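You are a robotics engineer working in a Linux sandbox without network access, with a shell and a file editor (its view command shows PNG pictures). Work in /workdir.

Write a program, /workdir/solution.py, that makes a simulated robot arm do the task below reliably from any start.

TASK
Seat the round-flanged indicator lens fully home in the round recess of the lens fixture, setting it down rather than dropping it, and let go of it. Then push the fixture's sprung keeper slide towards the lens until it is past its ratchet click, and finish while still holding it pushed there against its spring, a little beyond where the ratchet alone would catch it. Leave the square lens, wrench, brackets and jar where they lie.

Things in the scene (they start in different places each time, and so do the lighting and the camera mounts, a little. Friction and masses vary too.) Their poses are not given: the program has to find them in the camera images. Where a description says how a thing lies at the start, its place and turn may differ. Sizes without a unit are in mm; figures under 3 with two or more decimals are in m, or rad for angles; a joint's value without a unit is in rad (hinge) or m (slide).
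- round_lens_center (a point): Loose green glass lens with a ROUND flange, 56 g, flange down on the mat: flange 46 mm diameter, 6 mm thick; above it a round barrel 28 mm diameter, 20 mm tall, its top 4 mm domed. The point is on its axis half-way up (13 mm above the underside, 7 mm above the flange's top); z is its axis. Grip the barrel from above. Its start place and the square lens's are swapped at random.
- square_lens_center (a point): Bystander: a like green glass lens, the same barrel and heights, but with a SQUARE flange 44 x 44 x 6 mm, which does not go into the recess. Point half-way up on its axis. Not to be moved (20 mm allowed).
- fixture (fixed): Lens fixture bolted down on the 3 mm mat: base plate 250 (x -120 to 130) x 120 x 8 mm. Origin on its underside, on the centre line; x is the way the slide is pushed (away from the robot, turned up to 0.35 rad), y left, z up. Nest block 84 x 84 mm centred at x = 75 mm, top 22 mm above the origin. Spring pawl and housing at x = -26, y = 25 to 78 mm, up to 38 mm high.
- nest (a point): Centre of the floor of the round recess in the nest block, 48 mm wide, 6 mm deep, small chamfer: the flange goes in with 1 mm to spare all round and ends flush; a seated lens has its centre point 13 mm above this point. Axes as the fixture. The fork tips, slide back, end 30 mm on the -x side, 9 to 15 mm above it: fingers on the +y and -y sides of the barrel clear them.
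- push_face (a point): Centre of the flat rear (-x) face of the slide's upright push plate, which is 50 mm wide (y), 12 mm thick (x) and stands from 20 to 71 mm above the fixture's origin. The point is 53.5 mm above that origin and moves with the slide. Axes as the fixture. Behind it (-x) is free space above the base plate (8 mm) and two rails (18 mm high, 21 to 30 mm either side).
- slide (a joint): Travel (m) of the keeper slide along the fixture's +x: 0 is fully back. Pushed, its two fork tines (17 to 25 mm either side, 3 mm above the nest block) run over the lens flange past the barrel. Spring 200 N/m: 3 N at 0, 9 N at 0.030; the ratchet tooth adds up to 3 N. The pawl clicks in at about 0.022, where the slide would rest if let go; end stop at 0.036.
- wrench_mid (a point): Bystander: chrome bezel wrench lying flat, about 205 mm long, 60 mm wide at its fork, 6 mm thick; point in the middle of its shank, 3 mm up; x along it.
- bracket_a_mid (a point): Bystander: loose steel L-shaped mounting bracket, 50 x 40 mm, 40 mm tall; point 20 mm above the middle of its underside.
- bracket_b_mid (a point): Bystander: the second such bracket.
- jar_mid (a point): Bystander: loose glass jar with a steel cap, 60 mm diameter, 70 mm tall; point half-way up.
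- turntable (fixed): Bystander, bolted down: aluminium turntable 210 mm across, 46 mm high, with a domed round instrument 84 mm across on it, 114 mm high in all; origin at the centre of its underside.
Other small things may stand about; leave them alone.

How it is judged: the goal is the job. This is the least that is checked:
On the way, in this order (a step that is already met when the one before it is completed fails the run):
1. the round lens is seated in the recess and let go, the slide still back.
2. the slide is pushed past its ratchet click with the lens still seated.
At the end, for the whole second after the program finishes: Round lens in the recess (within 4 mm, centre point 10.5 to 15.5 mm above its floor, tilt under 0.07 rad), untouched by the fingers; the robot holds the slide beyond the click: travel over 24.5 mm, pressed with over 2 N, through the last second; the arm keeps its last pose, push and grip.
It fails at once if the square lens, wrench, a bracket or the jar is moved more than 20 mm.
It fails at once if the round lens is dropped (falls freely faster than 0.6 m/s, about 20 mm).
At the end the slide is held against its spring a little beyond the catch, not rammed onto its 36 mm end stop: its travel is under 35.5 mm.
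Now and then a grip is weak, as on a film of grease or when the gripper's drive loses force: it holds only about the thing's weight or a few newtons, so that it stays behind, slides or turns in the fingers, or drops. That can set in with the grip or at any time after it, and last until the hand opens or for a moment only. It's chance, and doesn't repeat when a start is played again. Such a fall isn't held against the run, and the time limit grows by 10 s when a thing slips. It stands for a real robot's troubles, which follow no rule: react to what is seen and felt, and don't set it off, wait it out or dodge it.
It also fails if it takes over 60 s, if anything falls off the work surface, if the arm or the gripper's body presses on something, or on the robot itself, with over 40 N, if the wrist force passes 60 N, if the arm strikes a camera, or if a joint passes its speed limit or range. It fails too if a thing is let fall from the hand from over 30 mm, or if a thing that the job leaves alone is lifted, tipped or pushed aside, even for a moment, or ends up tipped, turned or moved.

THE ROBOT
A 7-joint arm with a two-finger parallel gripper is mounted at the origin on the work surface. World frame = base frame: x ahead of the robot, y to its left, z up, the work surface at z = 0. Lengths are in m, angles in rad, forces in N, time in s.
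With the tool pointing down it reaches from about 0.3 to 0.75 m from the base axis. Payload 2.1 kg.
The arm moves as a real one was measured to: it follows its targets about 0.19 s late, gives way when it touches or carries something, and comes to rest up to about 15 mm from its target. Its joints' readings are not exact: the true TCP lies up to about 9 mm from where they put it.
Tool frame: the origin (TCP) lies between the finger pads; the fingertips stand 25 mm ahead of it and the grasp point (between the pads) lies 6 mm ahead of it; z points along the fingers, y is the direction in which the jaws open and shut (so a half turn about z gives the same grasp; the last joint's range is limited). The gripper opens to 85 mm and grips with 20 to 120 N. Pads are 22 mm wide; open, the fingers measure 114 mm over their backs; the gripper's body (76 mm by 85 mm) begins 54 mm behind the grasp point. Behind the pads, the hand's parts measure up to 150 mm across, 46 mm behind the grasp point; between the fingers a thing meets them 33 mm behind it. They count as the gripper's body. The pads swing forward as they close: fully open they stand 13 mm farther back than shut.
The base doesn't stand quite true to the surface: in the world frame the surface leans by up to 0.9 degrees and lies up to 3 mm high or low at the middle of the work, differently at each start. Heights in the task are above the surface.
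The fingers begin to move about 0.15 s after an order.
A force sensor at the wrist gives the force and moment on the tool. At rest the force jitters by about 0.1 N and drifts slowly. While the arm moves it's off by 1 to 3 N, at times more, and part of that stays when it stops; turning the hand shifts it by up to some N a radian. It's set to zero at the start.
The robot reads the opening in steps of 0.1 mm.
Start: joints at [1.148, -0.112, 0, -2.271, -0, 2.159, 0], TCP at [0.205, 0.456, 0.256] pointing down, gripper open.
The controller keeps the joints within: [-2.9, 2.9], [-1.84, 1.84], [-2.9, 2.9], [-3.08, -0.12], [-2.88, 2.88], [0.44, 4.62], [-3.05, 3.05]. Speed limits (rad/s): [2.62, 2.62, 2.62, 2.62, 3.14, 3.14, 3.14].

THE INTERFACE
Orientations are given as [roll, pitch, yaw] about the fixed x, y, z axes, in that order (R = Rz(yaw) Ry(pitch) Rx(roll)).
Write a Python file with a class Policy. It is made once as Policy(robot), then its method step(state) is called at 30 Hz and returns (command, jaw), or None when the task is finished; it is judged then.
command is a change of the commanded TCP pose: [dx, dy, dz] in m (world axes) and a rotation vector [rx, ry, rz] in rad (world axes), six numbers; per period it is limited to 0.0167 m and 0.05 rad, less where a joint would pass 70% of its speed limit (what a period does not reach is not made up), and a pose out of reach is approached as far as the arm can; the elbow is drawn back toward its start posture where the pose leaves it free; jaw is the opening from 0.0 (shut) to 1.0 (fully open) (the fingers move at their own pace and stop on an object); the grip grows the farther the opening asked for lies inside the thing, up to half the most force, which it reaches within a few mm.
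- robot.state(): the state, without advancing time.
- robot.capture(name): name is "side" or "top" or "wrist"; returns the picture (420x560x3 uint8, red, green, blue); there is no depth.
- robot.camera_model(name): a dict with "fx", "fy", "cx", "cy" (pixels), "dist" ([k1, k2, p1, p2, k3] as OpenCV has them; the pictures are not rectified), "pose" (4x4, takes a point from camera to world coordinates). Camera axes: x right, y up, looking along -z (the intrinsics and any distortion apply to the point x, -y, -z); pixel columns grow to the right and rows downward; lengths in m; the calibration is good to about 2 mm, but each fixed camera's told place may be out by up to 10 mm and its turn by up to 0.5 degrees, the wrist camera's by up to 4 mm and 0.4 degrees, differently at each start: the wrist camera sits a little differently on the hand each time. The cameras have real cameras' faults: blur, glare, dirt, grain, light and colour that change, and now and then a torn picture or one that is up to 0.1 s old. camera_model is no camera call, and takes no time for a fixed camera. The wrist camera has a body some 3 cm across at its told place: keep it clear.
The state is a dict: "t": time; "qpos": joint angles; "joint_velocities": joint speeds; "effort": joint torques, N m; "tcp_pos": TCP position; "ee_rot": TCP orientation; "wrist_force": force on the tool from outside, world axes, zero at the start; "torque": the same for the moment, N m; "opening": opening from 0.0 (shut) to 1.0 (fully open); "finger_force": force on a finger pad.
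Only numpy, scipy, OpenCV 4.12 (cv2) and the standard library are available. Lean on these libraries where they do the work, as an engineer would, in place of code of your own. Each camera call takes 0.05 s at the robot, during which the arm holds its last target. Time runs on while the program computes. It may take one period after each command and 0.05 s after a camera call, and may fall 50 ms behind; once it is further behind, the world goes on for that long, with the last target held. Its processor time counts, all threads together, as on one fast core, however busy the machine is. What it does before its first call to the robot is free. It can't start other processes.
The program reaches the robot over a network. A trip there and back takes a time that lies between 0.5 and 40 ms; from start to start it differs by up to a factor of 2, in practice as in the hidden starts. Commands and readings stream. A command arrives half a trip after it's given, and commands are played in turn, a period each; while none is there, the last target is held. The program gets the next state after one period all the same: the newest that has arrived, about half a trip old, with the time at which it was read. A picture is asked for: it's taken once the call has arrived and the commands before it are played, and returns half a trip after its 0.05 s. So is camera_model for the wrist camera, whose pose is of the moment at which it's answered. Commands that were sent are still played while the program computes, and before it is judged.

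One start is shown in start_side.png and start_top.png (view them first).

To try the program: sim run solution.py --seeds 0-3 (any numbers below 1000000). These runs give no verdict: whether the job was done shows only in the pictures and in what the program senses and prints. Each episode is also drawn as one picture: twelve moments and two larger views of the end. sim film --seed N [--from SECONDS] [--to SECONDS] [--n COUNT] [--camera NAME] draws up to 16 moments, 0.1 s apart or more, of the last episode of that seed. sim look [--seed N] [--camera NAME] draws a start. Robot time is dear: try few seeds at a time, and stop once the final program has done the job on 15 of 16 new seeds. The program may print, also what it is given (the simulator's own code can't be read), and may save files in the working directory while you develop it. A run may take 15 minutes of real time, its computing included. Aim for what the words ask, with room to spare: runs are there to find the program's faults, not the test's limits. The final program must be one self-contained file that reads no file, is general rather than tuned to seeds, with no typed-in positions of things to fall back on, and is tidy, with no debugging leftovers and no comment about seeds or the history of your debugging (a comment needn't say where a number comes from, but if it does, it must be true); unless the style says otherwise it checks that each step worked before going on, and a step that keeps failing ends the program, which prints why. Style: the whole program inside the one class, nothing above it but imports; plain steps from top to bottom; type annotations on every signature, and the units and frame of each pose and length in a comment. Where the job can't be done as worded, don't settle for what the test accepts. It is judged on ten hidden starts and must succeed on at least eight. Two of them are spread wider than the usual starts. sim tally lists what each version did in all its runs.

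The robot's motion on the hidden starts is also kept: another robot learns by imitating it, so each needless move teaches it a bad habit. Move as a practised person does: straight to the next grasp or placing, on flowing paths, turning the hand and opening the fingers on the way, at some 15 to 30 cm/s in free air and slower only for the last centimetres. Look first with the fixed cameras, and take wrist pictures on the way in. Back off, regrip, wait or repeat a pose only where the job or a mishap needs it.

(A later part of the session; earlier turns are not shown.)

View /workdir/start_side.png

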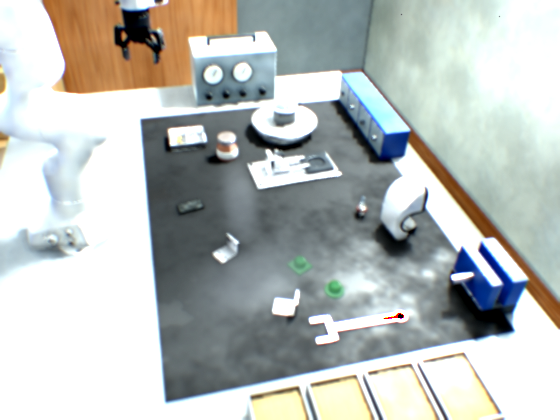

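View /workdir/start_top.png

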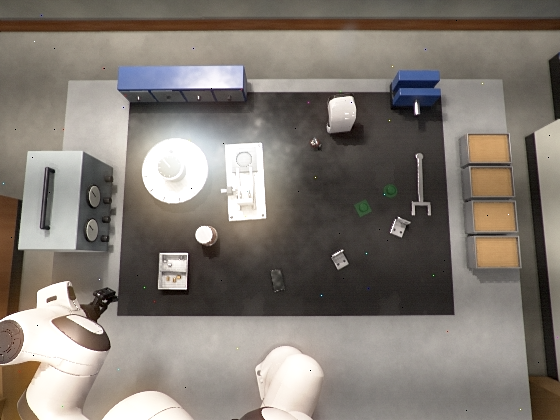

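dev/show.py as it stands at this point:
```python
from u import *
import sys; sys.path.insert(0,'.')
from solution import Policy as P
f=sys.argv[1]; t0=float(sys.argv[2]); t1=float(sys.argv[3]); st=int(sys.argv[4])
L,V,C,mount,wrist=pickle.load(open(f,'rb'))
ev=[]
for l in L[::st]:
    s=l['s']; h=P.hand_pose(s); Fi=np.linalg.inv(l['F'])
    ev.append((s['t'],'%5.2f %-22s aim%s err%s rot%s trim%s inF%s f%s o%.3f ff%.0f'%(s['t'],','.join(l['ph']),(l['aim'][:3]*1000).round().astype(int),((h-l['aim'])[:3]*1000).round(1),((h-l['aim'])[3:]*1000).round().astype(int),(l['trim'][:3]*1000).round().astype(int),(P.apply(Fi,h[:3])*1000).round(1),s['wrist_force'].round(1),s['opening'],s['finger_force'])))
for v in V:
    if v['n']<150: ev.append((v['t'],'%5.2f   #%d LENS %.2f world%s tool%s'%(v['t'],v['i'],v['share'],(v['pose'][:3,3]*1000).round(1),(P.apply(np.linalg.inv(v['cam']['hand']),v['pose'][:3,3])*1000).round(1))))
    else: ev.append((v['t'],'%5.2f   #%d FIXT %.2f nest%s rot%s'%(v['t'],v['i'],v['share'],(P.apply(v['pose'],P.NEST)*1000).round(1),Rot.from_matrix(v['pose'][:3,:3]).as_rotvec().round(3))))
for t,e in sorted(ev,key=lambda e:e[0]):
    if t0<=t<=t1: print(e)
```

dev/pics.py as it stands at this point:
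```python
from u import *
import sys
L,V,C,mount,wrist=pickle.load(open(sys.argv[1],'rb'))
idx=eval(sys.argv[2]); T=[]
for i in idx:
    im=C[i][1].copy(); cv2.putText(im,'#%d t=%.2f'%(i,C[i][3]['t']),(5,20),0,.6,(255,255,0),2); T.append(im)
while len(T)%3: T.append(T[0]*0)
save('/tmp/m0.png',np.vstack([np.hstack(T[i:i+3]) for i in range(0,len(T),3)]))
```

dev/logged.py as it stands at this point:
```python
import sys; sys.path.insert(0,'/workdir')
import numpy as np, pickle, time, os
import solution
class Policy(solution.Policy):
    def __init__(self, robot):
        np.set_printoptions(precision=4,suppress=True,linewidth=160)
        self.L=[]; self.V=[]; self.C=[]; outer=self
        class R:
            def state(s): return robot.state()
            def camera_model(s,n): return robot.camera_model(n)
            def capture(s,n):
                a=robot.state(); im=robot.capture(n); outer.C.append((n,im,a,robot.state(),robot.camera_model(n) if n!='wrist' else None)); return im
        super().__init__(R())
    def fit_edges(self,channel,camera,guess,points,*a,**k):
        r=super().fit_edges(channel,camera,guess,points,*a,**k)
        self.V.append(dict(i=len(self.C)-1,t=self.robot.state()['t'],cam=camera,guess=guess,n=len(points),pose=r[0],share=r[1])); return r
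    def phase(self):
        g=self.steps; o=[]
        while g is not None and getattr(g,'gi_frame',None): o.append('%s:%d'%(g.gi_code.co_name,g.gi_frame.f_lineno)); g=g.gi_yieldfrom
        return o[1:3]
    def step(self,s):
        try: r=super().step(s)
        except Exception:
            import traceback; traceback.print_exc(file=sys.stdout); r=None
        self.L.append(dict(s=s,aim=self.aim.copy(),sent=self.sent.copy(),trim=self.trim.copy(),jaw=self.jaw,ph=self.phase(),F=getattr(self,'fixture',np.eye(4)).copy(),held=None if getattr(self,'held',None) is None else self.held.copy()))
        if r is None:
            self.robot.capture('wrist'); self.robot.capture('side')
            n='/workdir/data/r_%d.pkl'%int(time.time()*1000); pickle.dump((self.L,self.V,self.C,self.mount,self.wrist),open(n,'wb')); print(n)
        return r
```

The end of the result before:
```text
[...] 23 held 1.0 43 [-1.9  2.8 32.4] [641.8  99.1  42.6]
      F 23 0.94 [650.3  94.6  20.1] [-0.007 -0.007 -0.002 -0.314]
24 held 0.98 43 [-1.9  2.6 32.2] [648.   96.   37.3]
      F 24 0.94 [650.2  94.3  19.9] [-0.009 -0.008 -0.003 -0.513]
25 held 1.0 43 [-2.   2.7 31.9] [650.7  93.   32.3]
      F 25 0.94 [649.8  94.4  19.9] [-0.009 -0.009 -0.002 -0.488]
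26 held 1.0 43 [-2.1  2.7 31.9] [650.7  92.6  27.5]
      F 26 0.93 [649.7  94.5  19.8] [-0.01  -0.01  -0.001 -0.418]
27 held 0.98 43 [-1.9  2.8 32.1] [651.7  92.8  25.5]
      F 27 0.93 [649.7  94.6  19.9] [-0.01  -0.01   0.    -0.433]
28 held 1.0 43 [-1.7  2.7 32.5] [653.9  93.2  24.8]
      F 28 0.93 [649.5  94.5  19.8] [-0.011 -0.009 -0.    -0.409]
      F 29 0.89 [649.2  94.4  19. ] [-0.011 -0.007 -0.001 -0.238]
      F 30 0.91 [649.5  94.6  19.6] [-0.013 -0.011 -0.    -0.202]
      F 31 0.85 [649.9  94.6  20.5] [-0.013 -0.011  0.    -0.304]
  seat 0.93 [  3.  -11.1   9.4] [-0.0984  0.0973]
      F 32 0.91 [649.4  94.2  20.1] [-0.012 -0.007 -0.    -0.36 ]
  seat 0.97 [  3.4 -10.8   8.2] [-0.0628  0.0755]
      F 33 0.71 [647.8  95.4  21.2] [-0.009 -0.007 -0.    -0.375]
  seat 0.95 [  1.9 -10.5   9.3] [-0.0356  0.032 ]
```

```bash
cd /workdir; mkdir -p data/old; mv data/r_* data/old/; python3 - <<'E'
s=open('dev/logged.py').read()
s=s.replace("    def phase(self):","""    def watch_seat(self):
        n=len(self.seat_votes); super().watch_seat()
        if len(self.seat_votes)>n: o,l,sh=self.dbg_seat; print('  seat',(o*1e3).round(1),round(l,3),round(sh,2),self.seat_votes[-1])
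    def seat_lens(self):
        t=self.clock; r=yield from super().seat_lens()
        print('  seated in %.1f s'%(self.clock-t),((self.hand_pose(self.state)-self.over_nest(0))*1e3).round(1),'held',(self.held*1e3).round(1),'yaw %.2f'%(self.yaw-self.heading(self.fixture))); return r
    def phase(self):""").replace("o[1:3]","o[1:4]")
open('dev/logged.py','w').write(s)
E
sim run dev/logged.py --seeds 1-4
```

```text
seed 1: ran (18.12 s)
  peaks (forces smoothed over 0.04 s; joint_speed as a share of its limit): {'wrist_N': 14.21, 'joint_speed': 0.35}
  printed:
      seated in 1.2 s [ 1.1  0.3 -0.5 -2.5 -2.8 -6.2] held [-0.7  2.8 34.5] yaw -0.03
      seat [ 0.8 -0.4  2.1] 0.022 0.81 True
      seat [-0.5 -0.2  2.3] 0.018 0.99 True
    Done: lens seated, slide held at 30.7 mm with 9 N.
    /workdir/data/r_1799214465157.pkl
seed 2: ran (17.68 s)
  peaks (forces smoothed over 0.04 s; joint_speed as a share of its limit): {'wrist_N': 14.55, 'joint_speed': 0.27}
  printed:
      seated in 1.4 s [ 1.5 -0.5 -3.4 -1.1 -4.7 -5.9] held [-1.4 -0.7 35.2] yaw -0.06
      seat [-0.4  0.   1.2] 0.032 1.0 True
      seat [-0.7  0.1  1.7] 0.031 1.0 True
    Done: lens seated, slide held at 30.4 mm with 9 N.
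    /workdir/data/r_1799214465274.pkl
seed 3: ran (18.0 s)
  peaks (forces smoothed over 0.04 s; joint_speed as a share of its limit): {'wrist_N': 15.26, 'joint_speed': 0.31}
  printed:
      seated in 1.1 s [ 1.3  0.2 -2.5 -1.1 -3.  -2.9] held [-0.1  0.3 37. ] yaw -0.05
      seat [-1.   0.   1.8] 0.015 1.0 True
      seat [-1.3  0.1  2.4] 0.008 1.0 True
    Done: lens seated, slide held at 30.4 mm with 9 N.
    /workdir/data/r_1799214464815.pkl
seed 4: ran (17.36 s, 0.06 s of it while the program computed)
  peaks (forces smoothed over 0.04 s; joint_speed as a share of its limit): {'wrist_N': 15.16, 'joint_speed': 0.29}
  printed:
      seated in 1.2 s [ 1.3 -0.1 -0.1  0.6 -4.1 -2.8] held [-3.2  0.6 35.3] yaw 0.04
      seat [0.1 0.3 1.9] 0.032 1.0 True
      seat [-0.7  0.4  2.9] 0.039 0.99 True
    Done: lens seated, slide held at 30.6 mm with 9 N.
    /workdir/data/r_1799214463856.pkl
seed 1 drawn, picture: /workdir/pics/film_10_1.png
seed 2 drawn, picture: /workdir/pics/film_10_2.png
seed 3 drawn, picture: /workdir/pics/film_10_3.png
seed 4 drawn, picture: /workdir/pics/film_10_4.png
4 run
```

```bash
cd /workdir; python3 dev/show.py data/r_1799214465274.pkl 2.5 20 3 | sed 's/trim/t/; s/ rot\[[^]]*\] t/ t/' | cut -c1-150; python3 dev/pics.py data/r_1799214465274.pkl "[12,13,18,23,26,28,29,30,-2]"
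```

View /workdir/pics/film_10_2.png

```text
 2.51 fly_to_lens:134,move:344 aim[545 -24 174] err[-67.   76.9  16.8] t[0 0 0] inF[ -58.2 -107.1  187.4] f[-0.5 -0.9  0.8] o0.619 ff0
 2.61 fly_to_lens:134,move:344 aim[560 -45 170] err[-67.5  77.8  17.1] t[1 0 0] inF[ -38.5 -122.   184.1] f[-1.5  0.5 -0.1] o0.619 ff0
 2.71 fly_to_lens:134,move:344 aim[575 -66 166] err[-67.7  78.7  17.3] t[1 0 0] inF[ -18.5 -136.9  180.8] f[-1.4  0.7 -1.1] o0.619 ff0
 2.84   #5 LENS 0.00 world[ 620. -130.    3.] tool[110.6 115.3 178.7]
 2.84   #5 LENS 0.00 world[ 532. -252.    3.] tool[ 33.5 244.5 179.3]
 2.88 fly_to_lens:134,move:344 aim[585 -81 164] err[-52.7  59.5  14. ] t[1 0 0] inF[  15.7 -161.7  175. ] f[-1.9 -0.3 -0.4] o0.619 ff0
 2.98 fly_to_lens:135,move:344 aim[595 -94 152] err[-49.1  54.9  22. ] t[1 0 0] inF[  33.2 -174.8  171. ] f[-1.1 -1.4  0.2] o0.619 ff0
 3.04   #6 LENS 0.00 world[ 620. -130.    3.] tool[ 86.1  72.  171.6]
 3.04   #6 LENS 0.40 world[ 540.7 -256.6    9.5] tool[ 31.4 211.1 165.9]
 3.14 fly_to_lens:135,move:344 aim[ 610 -116  132] err[-42.6  49.4  36. ] t[2 0 0] inF[  62.3 -194.3  165. ] f[-0.8 -2.5  0.7] o0.619 ff0
 3.27   #7 LENS 1.00 world[ 622.8 -139.5    1.6] tool[ 58.3  44.5 164. ]
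 3.31 fly_to_lens:135,move:344 aim[ 623 -140  118] err[-38.3  49.2  41. ] t[ 3 -1  0] inF[  85.6 -212.1  155.6] f[-0.4 -2.8  0.9] o0.619 ff0
 3.41 grip_lens:146,move:344 aim[ 623 -139  103] err[-30.8  37.8  47.6] t[ 3 -1 -1] inF[  90.5 -212.6  148.6] f[-2.1 -0.2  0.9] o0.619 ff0
 3.47   #8 LENS 1.00 world[ 620.  -138.9    3. ] tool[ 34.9  23.8 147.5]
 3.57 grip_lens:146,move:344 aim[ 622 -139   79] err[-17.8  20.3  55.2] t[ 4 -1 -1] inF[ 107.1 -225.5  132.5] f[-0.9  0.1  0.4] o0.619 ff0
 3.69   #9 LENS 1.00 world[ 617.9 -139.2    3.2] tool[ 12.4   6.3 122.5]
 3.73 grip_lens:147,move:344 aim[ 620 -139   68] err[-8.3  4.6 45.9] t[ 4 -1 -1] inF[ 119.2 -238.1  112.7] f[-1.8 -2.2  1. ] o0.619 ff0
 3.83 grip_lens:147,move:344 aim[ 620 -139   62] err[-5.9 -1.4 38.2] t[ 5 -1 -2] inF[ 123.3 -243.1   99. ] f[-1.3 -1.   0.7] o0.619 ff0
 3.92   #10 LENS 1.00 world[ 616.8 -138.9    2.3] tool[ 1.8 -4.9 91.5]
 3.99 grip_lens:147,move:344 aim[ 618 -139   53] err[-2.1 -2.5 25.6] t[ 6  0 -2] inF[ 125.4 -243.3   76.6] f[-0.5  0.2 -0.8] o0.619 ff0
 4.12   #11 LENS 1.00 world[ 617.1 -138.4    2.7] tool[ 1.4 -3.2 67.1]
 4.16 grip_lens:155,move:344 aim[ 618 -139   47] err[-0.9  0.2 16.4] t[ 7  0 -2] inF[ 125.3 -240.5   61.7] f[-3.  -0.3  0.2] o0.619 ff0
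 4.26 grip_lens:155,move:344 aim[ 617 -139   44] err[-0.3  1.  14. ] t[ 7 -1 -1] inF[ 125.4 -239.6   56.4] f[-0.4 -0.5  0.2] o0.619 ff0
 4.33   #12 LENS 1.00 world[ 617.1 -138.3    2.8] tool[ 0.6 -0.2 54.6]
 4.42 grip_lens:155,move:344 aim[ 617 -138   39] err[ 0.9  0.2 12.8] t[ 7 -1 -1] inF[ 126.4 -239.7   50.2] f[-1.7 -0.6 -0.1] o0.619 ff0
 4.52   #13 LENS 0.96 world[ 617.1 -138.2    2.7] tool[-0.7 -0.4 47.9]
 4.58 grip_lens:156,wait:355 aim[ 617 -138   39] err[ 1.3 -0.8  8.1] t[ 7 -1 -2] inF[ 127.  -240.5   45.2] f[-1.4 -0.5  0.4] o0.619 ff0
 4.68 grip_lens:156,wait:355 aim[ 617 -138   39] err[ 1.3 -1.   5. ] t[ 7 -1 -2] inF[ 127.1 -240.6   42.1] f[-1.6 -1.3  0.9] o0.619 ff0
 4.78 grip_lens:159,wait:355 aim[ 617 -138   39] err[ 1.6 -0.4  2. ] t[ 7 -1 -2] inF[ 127.1 -239.9   39.1] f[-1.  -0.6 -0.2] o0.619 ff0
 4.88 grip_lens:159,wait:355 aim[ 617 -138   39] err[ 1.8  0.7 -0.4] t[ 6 -1 -2] inF[ 127.1 -238.9   36.7] f[-0.7 -1.1  0.3] o0.619 ff0
 4.98 grip_lens:159,wait:355 aim[ 617 -138   39] err[ 2.1  1.5 -1.5] t[ 6 -1 -2] inF[ 127.1 -238.    35.6] f[-1.4 -1.  -1. ] o0.508 ff0
 5.08 grip_lens:164,wait:355 aim[ 617 -138   39] err[ 2.4  1.4 -1.7] t[ 5 -1 -1] inF[ 127.3 -238.    35.4] f[-1.6 -1.6  0.5] o0.333 ff1
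 5.18 carry_lens:191         aim[ 617 -138   59] err[  3.    1.  -20.7] t[ 4 -2 -1] inF[ 128.1 -238.2   36.4] f[-1.1 -1.1 -1.1] o0.297 ff59
 5.28 carry_lens:191         aim[ 617 -138   79] err[  2.4   0.6 -41.2] t[ 4 -2 -1] inF[ 127.6 -238.8   35.9] f[-1.4 -0.5  0.2] o0.297 ff59
 5.38 carry_lens:191         aim[ 617 -138   99] err[  2.4   0.2 -60.9] t[ 4 -2 -1] inF[ 127.7 -239.2   36.1] f[-1.8 -0.3 -1.5] o0.297 ff59
 5.48 carry_lens:191         aim[ 619 -124  114] err[  2.1 -15.3 -73. ] t[ 4 -2  0] inF[ 129.2 -239.9   39.4] f[-2.2 -0.1 -2.1] o0.297 ff59
 5.58 carry_lens:191         aim[ 620 -108  124] err[  3.5 -31.9 -73.6] t[ 3 -2  0] inF[ 132.4 -240.1   49.3] f[-3.   0.7 -1.3] o0.297 ff59
 5.68 carry_lens:191         aim[623 -83 124] err[  2.7 -56.6 -57.1] t[ 3 -2  0] inF[ 133.9 -238.4   65.8] f[-0.  -1.7 -2.3] o0.297 ff59
 5.78 carry_lens:191         aim[626 -57 124] err[  1.9 -76.9 -36.9] t[ 3 -2  1] inF[ 134.  -232.5   86. ] f[-1.4 -1.6  0.2] o0.297 ff59
 5.88 carry_lens:191         aim[628 -31 124] err[  1.5 -91.5 -18.2] t[ 3 -2  1] inF[ 132.9 -221.2  104.7] f[-0.4 -4.4  0.4] o0.297 ff59
 5.98 carry_lens:191         aim[631  -5 124] err[  1.4 -99.4  -5.5] t[ 2 -2  1] inF[ 129.9 -203.2  117.4] f[-0.9 -1.7  0.1] o0.297 ff59
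 6.08 carry_lens:191         aim[634  21 124] err[   0.8 -100.8   -0.5] t[ 2 -1  1] inF[ 124.8 -179.2  122.3] f[-3.2 -1.8  0.9] o0.297 ff59
 6.18 carry_lens:191         aim[636  47 124] err[ -0.4 -98.6  -1.2] t[ 2 -1  1] inF[ 117.8 -151.9  121.7] f[-1.4  0.6 -0.8] o0.297 ff59
 6.28 carry_lens:191         aim[637  65 124] err[ -1.1 -88.4  -2.6] t[ 2 -1  1] inF[ 109.6 -124.3  120.2] f[-1.5 -1.5 -1.4] o0.297 ff59
 6.34   #14 FIXT 0.67 nest[628.1 107.7  20.7] rot[-0.029 -0.015 -0.263]
 6.34   #14 LENS 0.93 world[635.5 -19.5  87. ] tool[-1.5 -0.3 34.8]
 6.44 carry_lens:191         aim[639  86 113] err[ -3.2 -67.9   8.4] t[ 2 -2  1] inF[ 97.3 -84.9 119.8] f[-0.4  1.5 -0.2] o0.319 ff13
 6.58   #15 FIXT 0.95 nest[630.9 110.2  21.8] rot[-0.006 -0.017 -0.257]
 6.58   #15 LENS 0.91 world[634.9  35.8  86.1] tool[-1.3 -0.4 35.2]
 6.61 carry_lens:191         aim[632 109 107] err[  2.5 -57.4  14.2] t[ 2 -1  1] inF[ 95.7 -56.3 114.9] f[-1.6 -1.6 -2.2] o0.319 ff12
 6.71 carry_lens:191         aim[632 109 102] err[  2.4 -40.9  18. ] t[ 2 -1  1] inF[ 90.1 -39.2 114.2] f[ 0.4 -0.1 -1.7] o0.319 ff11
 6.78   #16 FIXT 0.88 nest[632.7 109.7  21.7] rot[ 0.003 -0.02  -0.252]
 6.78   #16 LENS 0.91 world[634.   72.2  84.6] tool[-1.4 -0.5 35.1]
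 6.88 carry_lens:191         aim[633 109  91] err[ -0.2 -18.4  23.3] t[ 3 -1  1] inF[ 82.2 -18.2 107.9] f[-0.6 -0.3  1.4] o0.319 ff11
 7.01   #17 FIXT 0.93 nest[634.  109.6  21.7] rot[ 0.005 -0.024 -0.246]
 7.01   #17 LENS 0.94 world[629.7  99.7  74.6] tool[-1.5 -0.6 34.8]
 7.04 carry_lens:191         aim[634 109  83] err[-5.3 -4.5 21.8] t[ 4 -1  1] inF[74.  -5.6 98.9] f[-1.4  0.8 -0.7] o0.319 ff11
 7.14 carry_lens:191         aim[634 109  80] err[-7.2 -0.7 19.2] t[4 0 1] inF[70.2 -2.6 93.5] f[ 0.1 -0.1  0.2] o0.319 ff11
 7.20   #18 FIXT 0.93 nest[635.  109.5  22.2] rot[ 0.004 -0.028 -0.243]
 7.20   #18 LENS 0.94 world[625.8 109.4  62.2] tool[-0.9 -0.7 36.5]
 7.30 carry_lens:191         aim[634 109  76] err[-6.6 -0.2 15.1] t[6 0 0] inF[70.8 -2.  85. ] f[-1.  -0.7 -0.1] o0.319 ff11
 7.43   #19 FIXT 0.97 nest[634.9 109.8  21.7] rot[ 0.005 -0.026 -0.242]
 7.43   #19 LENS 0.89 world[627.3 109.8  51. ] tool[-1.4 -0.7 35.3]
 7.47 carry_lens:191         aim[635 109  71] err[-4.8 -0.  11.1] t[7 0 0] inF[72.2 -1.5 76.4] f[-1.1 -0.9 -0.8] o0.319 ff11
 7.57 carry_lens:191         aim[636 109  68] err[-4.1  0.1  9.8] t[8 0 0] inF[73.2 -1.1 72.3] f[-1.3 -0.7 -0.3] o0.319 ff11
 7.67   #20 FIXT 0.99 nest[634.6 109.9  21.8] rot[ 0.005 -0.024 -0.241]
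 7.67   #20 LENS 0.94 world[630.7 110.   40.9] tool[-1.4 -0.7 35.5]
 7.73 seat_lens:21,seat_lens:212 aim[636 109  64] err[-2.6  0.3  8.9] t[9 0 0] inF[75.  -0.6 67.5] f[-1.5 -1.  -1.4] o0.319 ff11
 7.83 seat_lens:21,seat_lens:212 aim[636 109  62] err[-1.6  0.3  8.9] t[9 0 0] inF[75.9 -0.4 65.5] f[-1.7 -1.6 -0.7] o0.319 ff11
 7.90   #21 FIXT 0.97 nest[634.5 109.8  21.8] rot[ 0.004 -0.024 -0.241]
 7.90   #21 LENS 0.94 world[633.1 110.1  35.4] tool[-1.3 -0.7 35.6]
 8.00 seat_lens:21,seat_lens:212 aim[636 109  59] err[-0.6  0.3  8.2] t[9 0 0] inF[76.8 -0.2 61.7] f[-1.2 -0.9 -0.1] o0.319 ff11
 8.09   #22 FIXT 0.95 nest[634.5 109.9  22. ] rot[ 0.005 -0.022 -0.241]
 8.09   #22 LENS 0.98 world[633.9 110.1  31.5] tool[-1.6 -0.7 35.2]
 8.16 seat_lens:21,seat_lens:212 aim[636 109  57] err[-0.1  0.2  7.3] t[9 0 0] inF[77.2 -0.2 58.1] f[-1.3 -1.  -0.3] o0.319 ff11
 8.26 seat_lens:21,seat_lens:212 aim[636 109  55] err[0.  0.2 7. ] t[ 9 -1  0] inF[77.3 -0.3 55.8] f[-1.4 -0.5 -0.8] o0.319 ff11
 8.32   #23 FIXT 0.98 nest[634.2 110.   22.1] rot[ 0.004 -0.022 -0.242]
 8.32   #23 LENS 0.94 world[634.5 110.   26.5] tool[-1.4 -0.7 35.3]
 8.42 seat_lens:21,seat_lens:212 aim[636 109  52] err[0.1 0.  7. ] t[ 9 -1  0] inF[77.3 -0.4 52.8] f[-0.9 -1.  -0.7] o0.319 ff11
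 8.55   #24 FIXT 0.95 nest[634.2 110.1  21.9] rot[ 0.003 -0.024 -0.241]
 8.55   #24 LENS 0.98 world[634.6 109.7  22.2] tool[-1.4 -0.7 35.3]
 8.58 seat_lens:21,seat_lens:212 aim[635 109  49] err[ 0.4 -0.4  7.5] t[ 9 -1  0] inF[77.6 -0.8 50. ] f[-1.1 -1.2 -1.3] o0.319 ff11
 8.68 seat_lens:21,seat_lens:212 aim[635 109  47] err[ 0.6 -0.5  8.2] t[9 0 0] inF[77.8 -0.8 49.1] f[-1.4 -0.9  1.2] o0.319 ff12
 8.78   #25 FIXT 0.94 nest[634.2 110.1  21.9] rot[ 0.004 -0.022 -0.241]
 8.78   #25 LENS 0.96 world[635.3 109.5  19.9] tool[-1.2 -0.9 35.2]
 8.85 seat_lens:21,seat_lens:212 aim[635 109  45] err[ 1.1 -0.5  9.6] t[9 0 0] inF[78.3 -0.8 48.5] f[-1.5 -1.1  1.4] o0.319 ff12
 8.95 seat_lens:21,seat_lens:212 aim[635 109  44] err[ 1.2 -0.6  9.6] t[8 0 0] inF[78.4 -0.8 47.7] f[-2.8 -1.3  6.5] o0.321 ff14
 9.02   #26 FIXT 0.93 nest[634.  110.1  21.9] rot[ 0.004 -0.022 -0.241]
 9.02   #26 LENS 0.96 world[635.2 109.6  20.2] tool[-1.9 -0.8 33.4]
 9.12 let_go:226,wait:355    aim[637 109  58] err[ 0.  0. -4.] t[8 0 0] inF[78.7 -0.7 47.7] f[-1.7 -1.   3.7] o0.321 ff11
 9.22 let_go:226,wait:355    aim[637 109  58] err[-0.  0. -4.] t[8 0 0] inF[78.7 -0.7 47.7] f[-1.7 -1.1  3.8] o0.321 ff11
 9.32 let_go:230,move:344    aim[636 109  64] err[  1.3  -0.4 -10. ] t[8 0 0] inF[78.7 -0.7 47.6] f[-1.2 -1.   0.3] o0.377 ff0
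 9.42 let_go:230,move:344    aim[632 110  81] err[  4.9  -1.6 -28.5] t[ 8  0 -1] inF[78.3 -0.8 46.5] f[-1.6 -0.7  0. ] o0.550 ff0
 9.52 let_go:230,move:344    aim[628 111  98] err[  9.1  -2.5 -45.7] t[ 8  0 -1] inF[78.4 -0.5 46.6] f[-1.8 -1.4 -0.5] o0.619 ff0
 9.62 let_go:231,move:344    aim[609 116 103] err[ 30.1  -6.4 -48.3] t[ 8  0 -1] inF[80.4  0.7 48.7] f[-1.6 -1.2 -1. ] o0.619 ff0
 9.72 let_go:231,move:344    aim[590 120 108] err[ 51.5  -9.7 -47.3] t[ 7  0 -1] inF[82.6  2.5 54.4] f[-0.3 -1.6 -0.5] o0.619 ff0
 9.84   #27 FIXT 0.97 nest[634.2 109.7  22.1] rot[ 0.006 -0.015 -0.243]
 9.84   #27 LENS 1.00 world[633.8 109.8  23.3] tool[-8.1  4.6 44.4]
 9.88 let_go:231,move:344    aim[560 128 115] err[ 79.7 -13.5 -37.2] t[7 0 0] inF[80.5  5.7 72.1] f[-1.1 -0.2 -0.6] o0.619 ff0
 9.97 let_go:231,move:344    aim[541 132 120] err[ 91.9 -15.6 -30.3] t[6 0 0] inF[73.8  6.7 83.8] f[ 0.3 -2.   1.6] o0.619 ff0
10.07   #28 FIXT 0.96 nest[634.7 110.2  22.6] rot[ 0.006 -0.023 -0.24 ]
10.07   #28 LENS 1.00 world[634.  110.4  24.4] tool[ 6.   7.  69.2]
10.13 go_behind_slide:256,move:344 aim[515 138 119] err[ 91.1 -16.1 -17.9] t[5 0 1] inF[46.9  6.  96. ] f[-1.6 -2.2  0.3] o0.619 ff0
10.23 go_behind_slide:256,move:344 aim[496 143 119] err[ 90.9 -16.3 -11.7] t[4 0 1] inF[ 26.9   5.8 101.8] f[-1.6 -2.5  0.8] o0.619 ff0
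10.30   #29 FIXT 0.64 nest[635.2 112.7  22.4] rot[ 0.004 -0.012 -0.24 ]
10.40 go_behind_slide:256,move:344 aim[464 151 117] err[ 88.3 -15.5  -4. ] t[3 0 1] inF[ -9.    6.  108.7] f[-2.8 -0.4 -0.3] o0.393 ff0
10.53   #30 FIXT 0.90 nest[633.7 116.1  21.9] rot[ 0.001 -0.011 -0.24 ]
10.57 go_behind_slide:257,move:344 aim[456 153 103] err[ 64.  -10.3  11.4] t[2 0 2] inF[-42.2   5.3 109.9] f[-1.3 -0.5 -1.2] o0.098 ff0
10.67 go_behind_slide:258,move:344 aim[457 153  91] err[43.7 -6.  21.9] t[2 0 2] inF[-62.1   4.7 109.2] f[-0.4 -0.3 -1.1] o0.000 ff0
10.77   #31 FIXT 0.93 nest[635.1 119.1  22. ] rot[-0.005 -0.009 -0.239]
10.83 go_behind_slide:258,move:344 aim[461 157  79] err[11.1 -4.  29.3] t[ 0 -1  2] inF[-90.2  -3.  104.6] f[-2.8 -2.   0.5] o0.000 ff0
10.93 go_behind_slide:258,move:344 aim[464 161  75] err[-1.6 -6.9 29.8] t[-1 -1  2] inF[-100.6   -7.4  100.3] f[-2.1 -0.9  1.3] o0.000 ff0
10.99   #32 FIXT 0.88 nest[637.4 120.7  21.8] rot[ 0.    -0.005 -0.24 ]
11.09 push_slide:278         aim[466 160  75] err[-10.   -7.8  19.3] t[0 0 2] inF[-106.7   -9.9   89.9] f[-2.4 -0.9  0.2] o0.000 ff0
11.22   #33 FIXT 0.78 nest[637.1 121.4  21.2] rot[ 0.004 -0.004 -0.24 ]
11.26 push_slide:278         aim[470 159  75] err[-14.6  -6.1   9.3] t[1 1 0] inF[-108.5  -11.3   79.3] f[-1.2 -0.7 -0.1] o0.000 ff0
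11.36 push_slide:278         aim[473 159  75] err[-17.   -4.4   3.8] t[ 3  2 -1] inF[-108.2  -10.    73.9] f[-2.1 -1.7 -0.8] o0.000 ff0
11.46   #34 FIXT 0.75 nest[637.4 121.7  21.9] rot[ 0.003 -0.007 -0.239]
11.53 push_slide:278         aim[478 158  75] err[-16.2   0.   -0.4] t[ 5  3 -1] inF[-103.6   -5.8   69.8] f[-1.1 -0.8 -1.1] o0.000 ff0
11.62 push_slide:278         aim[481 158  75] err[-14.4   2.3  -0.9] t[ 6  3 -1] inF[-99.5  -2.9  69.3] f[-0.8 -0.7 -0.9] o0.000 ff0
11.72 push_slide:278         aim[484 157  75] err[-12.4   4.5  -0.5] t[ 6  3 -1] inF[-95.   -0.1  69.7] f[-1.2 -0.1  0.7] o0.000 ff0
11.82 push_slide:294         aim[488 156  75] err[-12.    6.   -0.1] t[ 6  2 -1] inF[-90.8   1.7  70.1] f[-3.5 -1.1  2.5] o0.000 ff2
11.93 push_slide:294         aim[492 155  75] err[-13.7   6.4  -0.2] t[ 6  2 -1] inF[-89.1   1.7  70.1] f[-4.5 -0.4  2. ] o-0.000 ff2
12.03 push_slide:294         aim[495 155  75] err[-16.2   7.   -0.2] t[ 6  2 -1] inF[-88.2   1.7  70.1] f[-5.1 -0.7  1.7] o-0.000 ff2
12.12 push_slide:294         aim[498 154  75] err[-18.    7.4  -0.3] t[ 6  2 -1] inF[-86.8   1.6  70.1] f[-5.3 -0.9  1.2] o-0.000 ff2
12.22 push_slide:294         aim[501 153  75] err[-19.    7.5  -0.3] t[ 6  2 -1] inF[-84.6   1.5  70.1] f[-5.2 -1.5  2.2] o-0.000 ff2
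12.32 push_slide:294         aim[504 152  75] err[-20.8   7.9  -0.2] t[ 6  2 -1] inF[-83.6   1.4  70.2] f[-8.5 -0.7  3.3] o-0.000 ff4
12.43 push_slide:294         aim[507 152  75] err[-23.3   8.4  -0.2] t[ 6  2 -1] inF[-83.4   1.4  70.2] f[-10.1   0.    4.1] o0.000 ff4
12.53 push_slide:294         aim[510 151  75] err[-25.5   8.9  -0.2] t[ 6  2 -1] inF[-82.9   1.3  70.3] f[-10.4  -0.8   3.9] o0.000 ff5
12.62 push_slide:294         aim[512 151  76] err[-27.    9.2  -0.2] t[ 6  2 -1] inF[-81.8   1.3  70.3] f[-11.6  -0.8   4.6] o0.000 ff5
12.72 push_slide:294         aim[515 150  76] err[-28.1   9.4  -0.2] t[ 6  2 -1] inF[-80.4   1.2  70.3] f[-11.5  -0.7   5.3] o0.000 ff5
12.82 push_slide:294         aim[517 149  76] err[-29.1   9.6  -0.2] t[ 6  2 -1] inF[-79.1   1.1  70.3] f[-12.8   0.2   5.5] o0.000 ff6
12.93 push_slide:294         aim[519 149  76] err[-29.8   9.7  -0.1] t[ 6  2 -1] inF[-77.7   1.   70.4] f[-13.8  -0.2   5.3] o0.000 ff6
13.03 push_slide:294         aim[521 148  76] err[-30.5   9.7  -0.1] t[ 6  2 -1] inF[-76.4   0.9  70.4] f[-14.1   0.1   5.8] o0.000 ff6
13.12 push_slide:294         aim[522 148  76] err[-31.1   9.8  -0.1] t[ 6  2 -1] inF[-75.2   0.9  70.4] f[-14.3   0.1   6.1] o0.000 ff6
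13.22 push_slide:294         aim[524 148  76] err[-31.6   9.8  -0.1] t[ 6  2 -1] inF[-74.1   0.8  70.4] f[-14.8  -0.2   5.5] o0.000 ff7
13.32 push_slide:294         aim[525 147  76] err[-30.2   9.3  -0.1] t[ 6  2 -1] inF[-71.2   0.6  70.4] f[-9.4 -0.8  1.9] o-0.000 ff3
13.43 push_slide:294         aim[526 147  76] err[-25.4   7.9  -0.2] t[ 6  2 -1] inF[-65.4   0.3  70.3] f[-10.3  -1.2   4. ] o-0.000 ff4
13.53 push_slide:294         aim[526 147  76] err[-21.1   6.6  -0.2] t[ 6  2 -1] inF[-60.7   0.1  70.3] f[-10.5  -0.6   4.6] o-0.000 ff5
13.62 push_slide:294         aim[526 147  76] err[-18.6   5.8  -0.2] t[ 6  2 -1] inF[-58.3  -0.   70.3] f[-11.   -1.4   5. ] o-0.000 ff5
13.72 push_slide:294         aim[525 147  76] err[-17.2   5.5  -0.2] t[ 6  2 -1] inF[-57.6  -0.1  70.3] f[-11.2  -1.    4.4] o-0.000 ff5
13.82 push_slide:294         aim[525 147  76] err[-16.4   5.3  -0.2] t[ 6  2 -1] inF[-57.5  -0.1  70.3] f[-11.1  -1.2   4.4] o-0.000 ff5
13.93 push_slide:294         aim[524 148  76] err[-15.8   5.1  -0.2] t[ 6  2 -1] inF[-57.5  -0.1  70.3] f[-10.9  -0.7   4.4] o-0.000 ff5
14.03 push_slide:294         aim[523 148  76] err[-15.1   4.9  -0.2] t[ 6  2 -1] inF[-57.5  -0.1  70.3] f[-11.   -0.8   4.4] o-0.000 ff5
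14.12 push_slide:294         aim[523 148  76] err[-14.4   4.7  -0.2] t[ 6  2 -1] inF[-57.5  -0.1  70.3] f[-11.1  -1.    4.3] o-0.000 ff5
14.22 push_slide:294         aim[522 148  76] err[-13.7   4.6  -0.1] t[ 6  2 -1] inF[-57.5  -0.1  70.3] f[-11.   -0.9   4.6] o-0.000 ff5
14.32 push_slide:294         aim[521 148  76] err[-13.1   4.4  -0.1] t[ 6  2 -1] inF[-57.5  -0.1  70.3] f[-11.   -0.7   4.5] o-0.000 ff5
14.43 push_slide:294         aim[521 148  76] err[-12.4   4.2  -0.1] t[ 6  2 -1] inF[-57.5  -0.1  70.3] f[-10.9  -0.7   4.6] o-0.000 ff5
14.53 push_slide:294         aim[520 149  76] err[-11.7   4.1  -0.1] t[ 6  2 -1] inF[-57.5  -0.1  70.3] f[-11.   -0.6   4.5] o-0.000 ff5
14.62 push_slide:294         aim[519 149  76] err[-11.    3.9  -0.1] t[ 6  2 -1] inF[-57.5  -0.1  70.3] f[-11.   -0.7   4.7] o-0.000 ff5
14.72 push_slide:294         aim[519 149  76] err[-10.4   3.7  -0.1] t[ 6  2 -1] inF[-57.5  -0.1  70.3] f[-10.9  -0.7   4.7] o-0.000 ff5
14.82 push_slide:294         aim[518 149  76] err[-9.7  3.6 -0.1] t[ 6  2 -1] inF[-57.5  -0.1  70.3] f[-11.   -0.7   4.6] o-0.000 ff5
14.93 push_slide:294         aim[517 149  76] err[-9.   3.4 -0.1] t[ 6  2 -1] inF[-57.5  -0.1  70.3] f[-11.   -0.6   4.6] o-0.000 ff5
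15.03 push_slide:294         aim[517 149  76] err[-8.3  3.2 -0.1] t[ 6  2 -1] inF[-57.5  -0.1  70.3] f[-11.   -0.5   4.9] o-0.000 ff5
15.12 push_slide:294         aim[516 150  76] err[-7.7  3.1 -0.1] t[ 6  2 -1] inF[-57.6  -0.1  70.3] f[-10.9  -0.3   5.3] o-0.000 ff5
15.22 push_slide:294         aim[515 150  76] err[-7.   2.9 -0.1] t[ 6  2 -1] inF[-57.6  -0.1  70.2] f[-10.8  -0.4   5.6] o-0.000 ff5
15.32 push_slide:294         aim[515 150  76] err[-6.4  2.8 -0.2] t[ 6  2 -1] inF[-57.6  -0.1  70.2] f[-11.   -0.5   6.4] o-0.000 ff5
15.43 push_slide:294         aim[514 150  76] err[-5.8  2.6 -0.2] t[ 6  2 -1] inF[-57.7  -0.1  70.2] f[-10.9  -0.7   6.8] o-0.000 ff5
15.53 push_slide:294         aim[513 150  76] err[-5.1  2.5 -0.2] t[ 6  2 -1] inF[-57.7  -0.1  70.2] f[-11.1  -1.    7.5] o-0.000 ff5
15.62 push_slide:294         aim[513 150  76] err[-4.5  2.3 -0.2] t[ 6  2 -1] inF[-57.8  -0.1  70.1] f[-11.2  -1.1   8.1] o-0.000 ff5
15.72 push_slide:294         aim[512 151  76] err[-3.9  2.2 -0.2] t[ 6  2 -1] inF[-57.8  -0.1  70.1] f[-11.1  -1.3   8.3] o-0.000 ff5
15.82 push_slide:294         aim[511 151  76] err[-3.4  2.1 -0.2] t[ 6  2 -1] inF[-58.1  -0.1  70.1] f[-11.1  -1.    8.4] o-0.000 ff5
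15.93 push_slide:294         aim[511 151  75] err[-3.2  2.1 -0.2] t[ 6  2 -1] inF[-58.6  -0.1  70.1] f[-10.8  -0.8   8.6] o-0.000 ff5
16.02 push_slide:294         aim[510 151  75] err[-3.6  2.2 -0.2] t[ 6  2 -1] inF[-59.2  -0.   70.1] f[-10.9  -1.3   8.6] o-0.000 ff5
16.12 push_slide:294         aim[510 151  75] err[-4.2  2.3 -0.2] t[ 6  2 -1] inF[-59.9  -0.   70.1] f[-11.   -1.1   8.2] o-0.000 ff5
16.23 push_slide:294         aim[510 151  75] err[-4.8  2.5 -0.2] t[ 6  2 -1] inF[-60.4   0.   70.1] f[-10.7  -1.4   8.3] o-0.000 ff5
```

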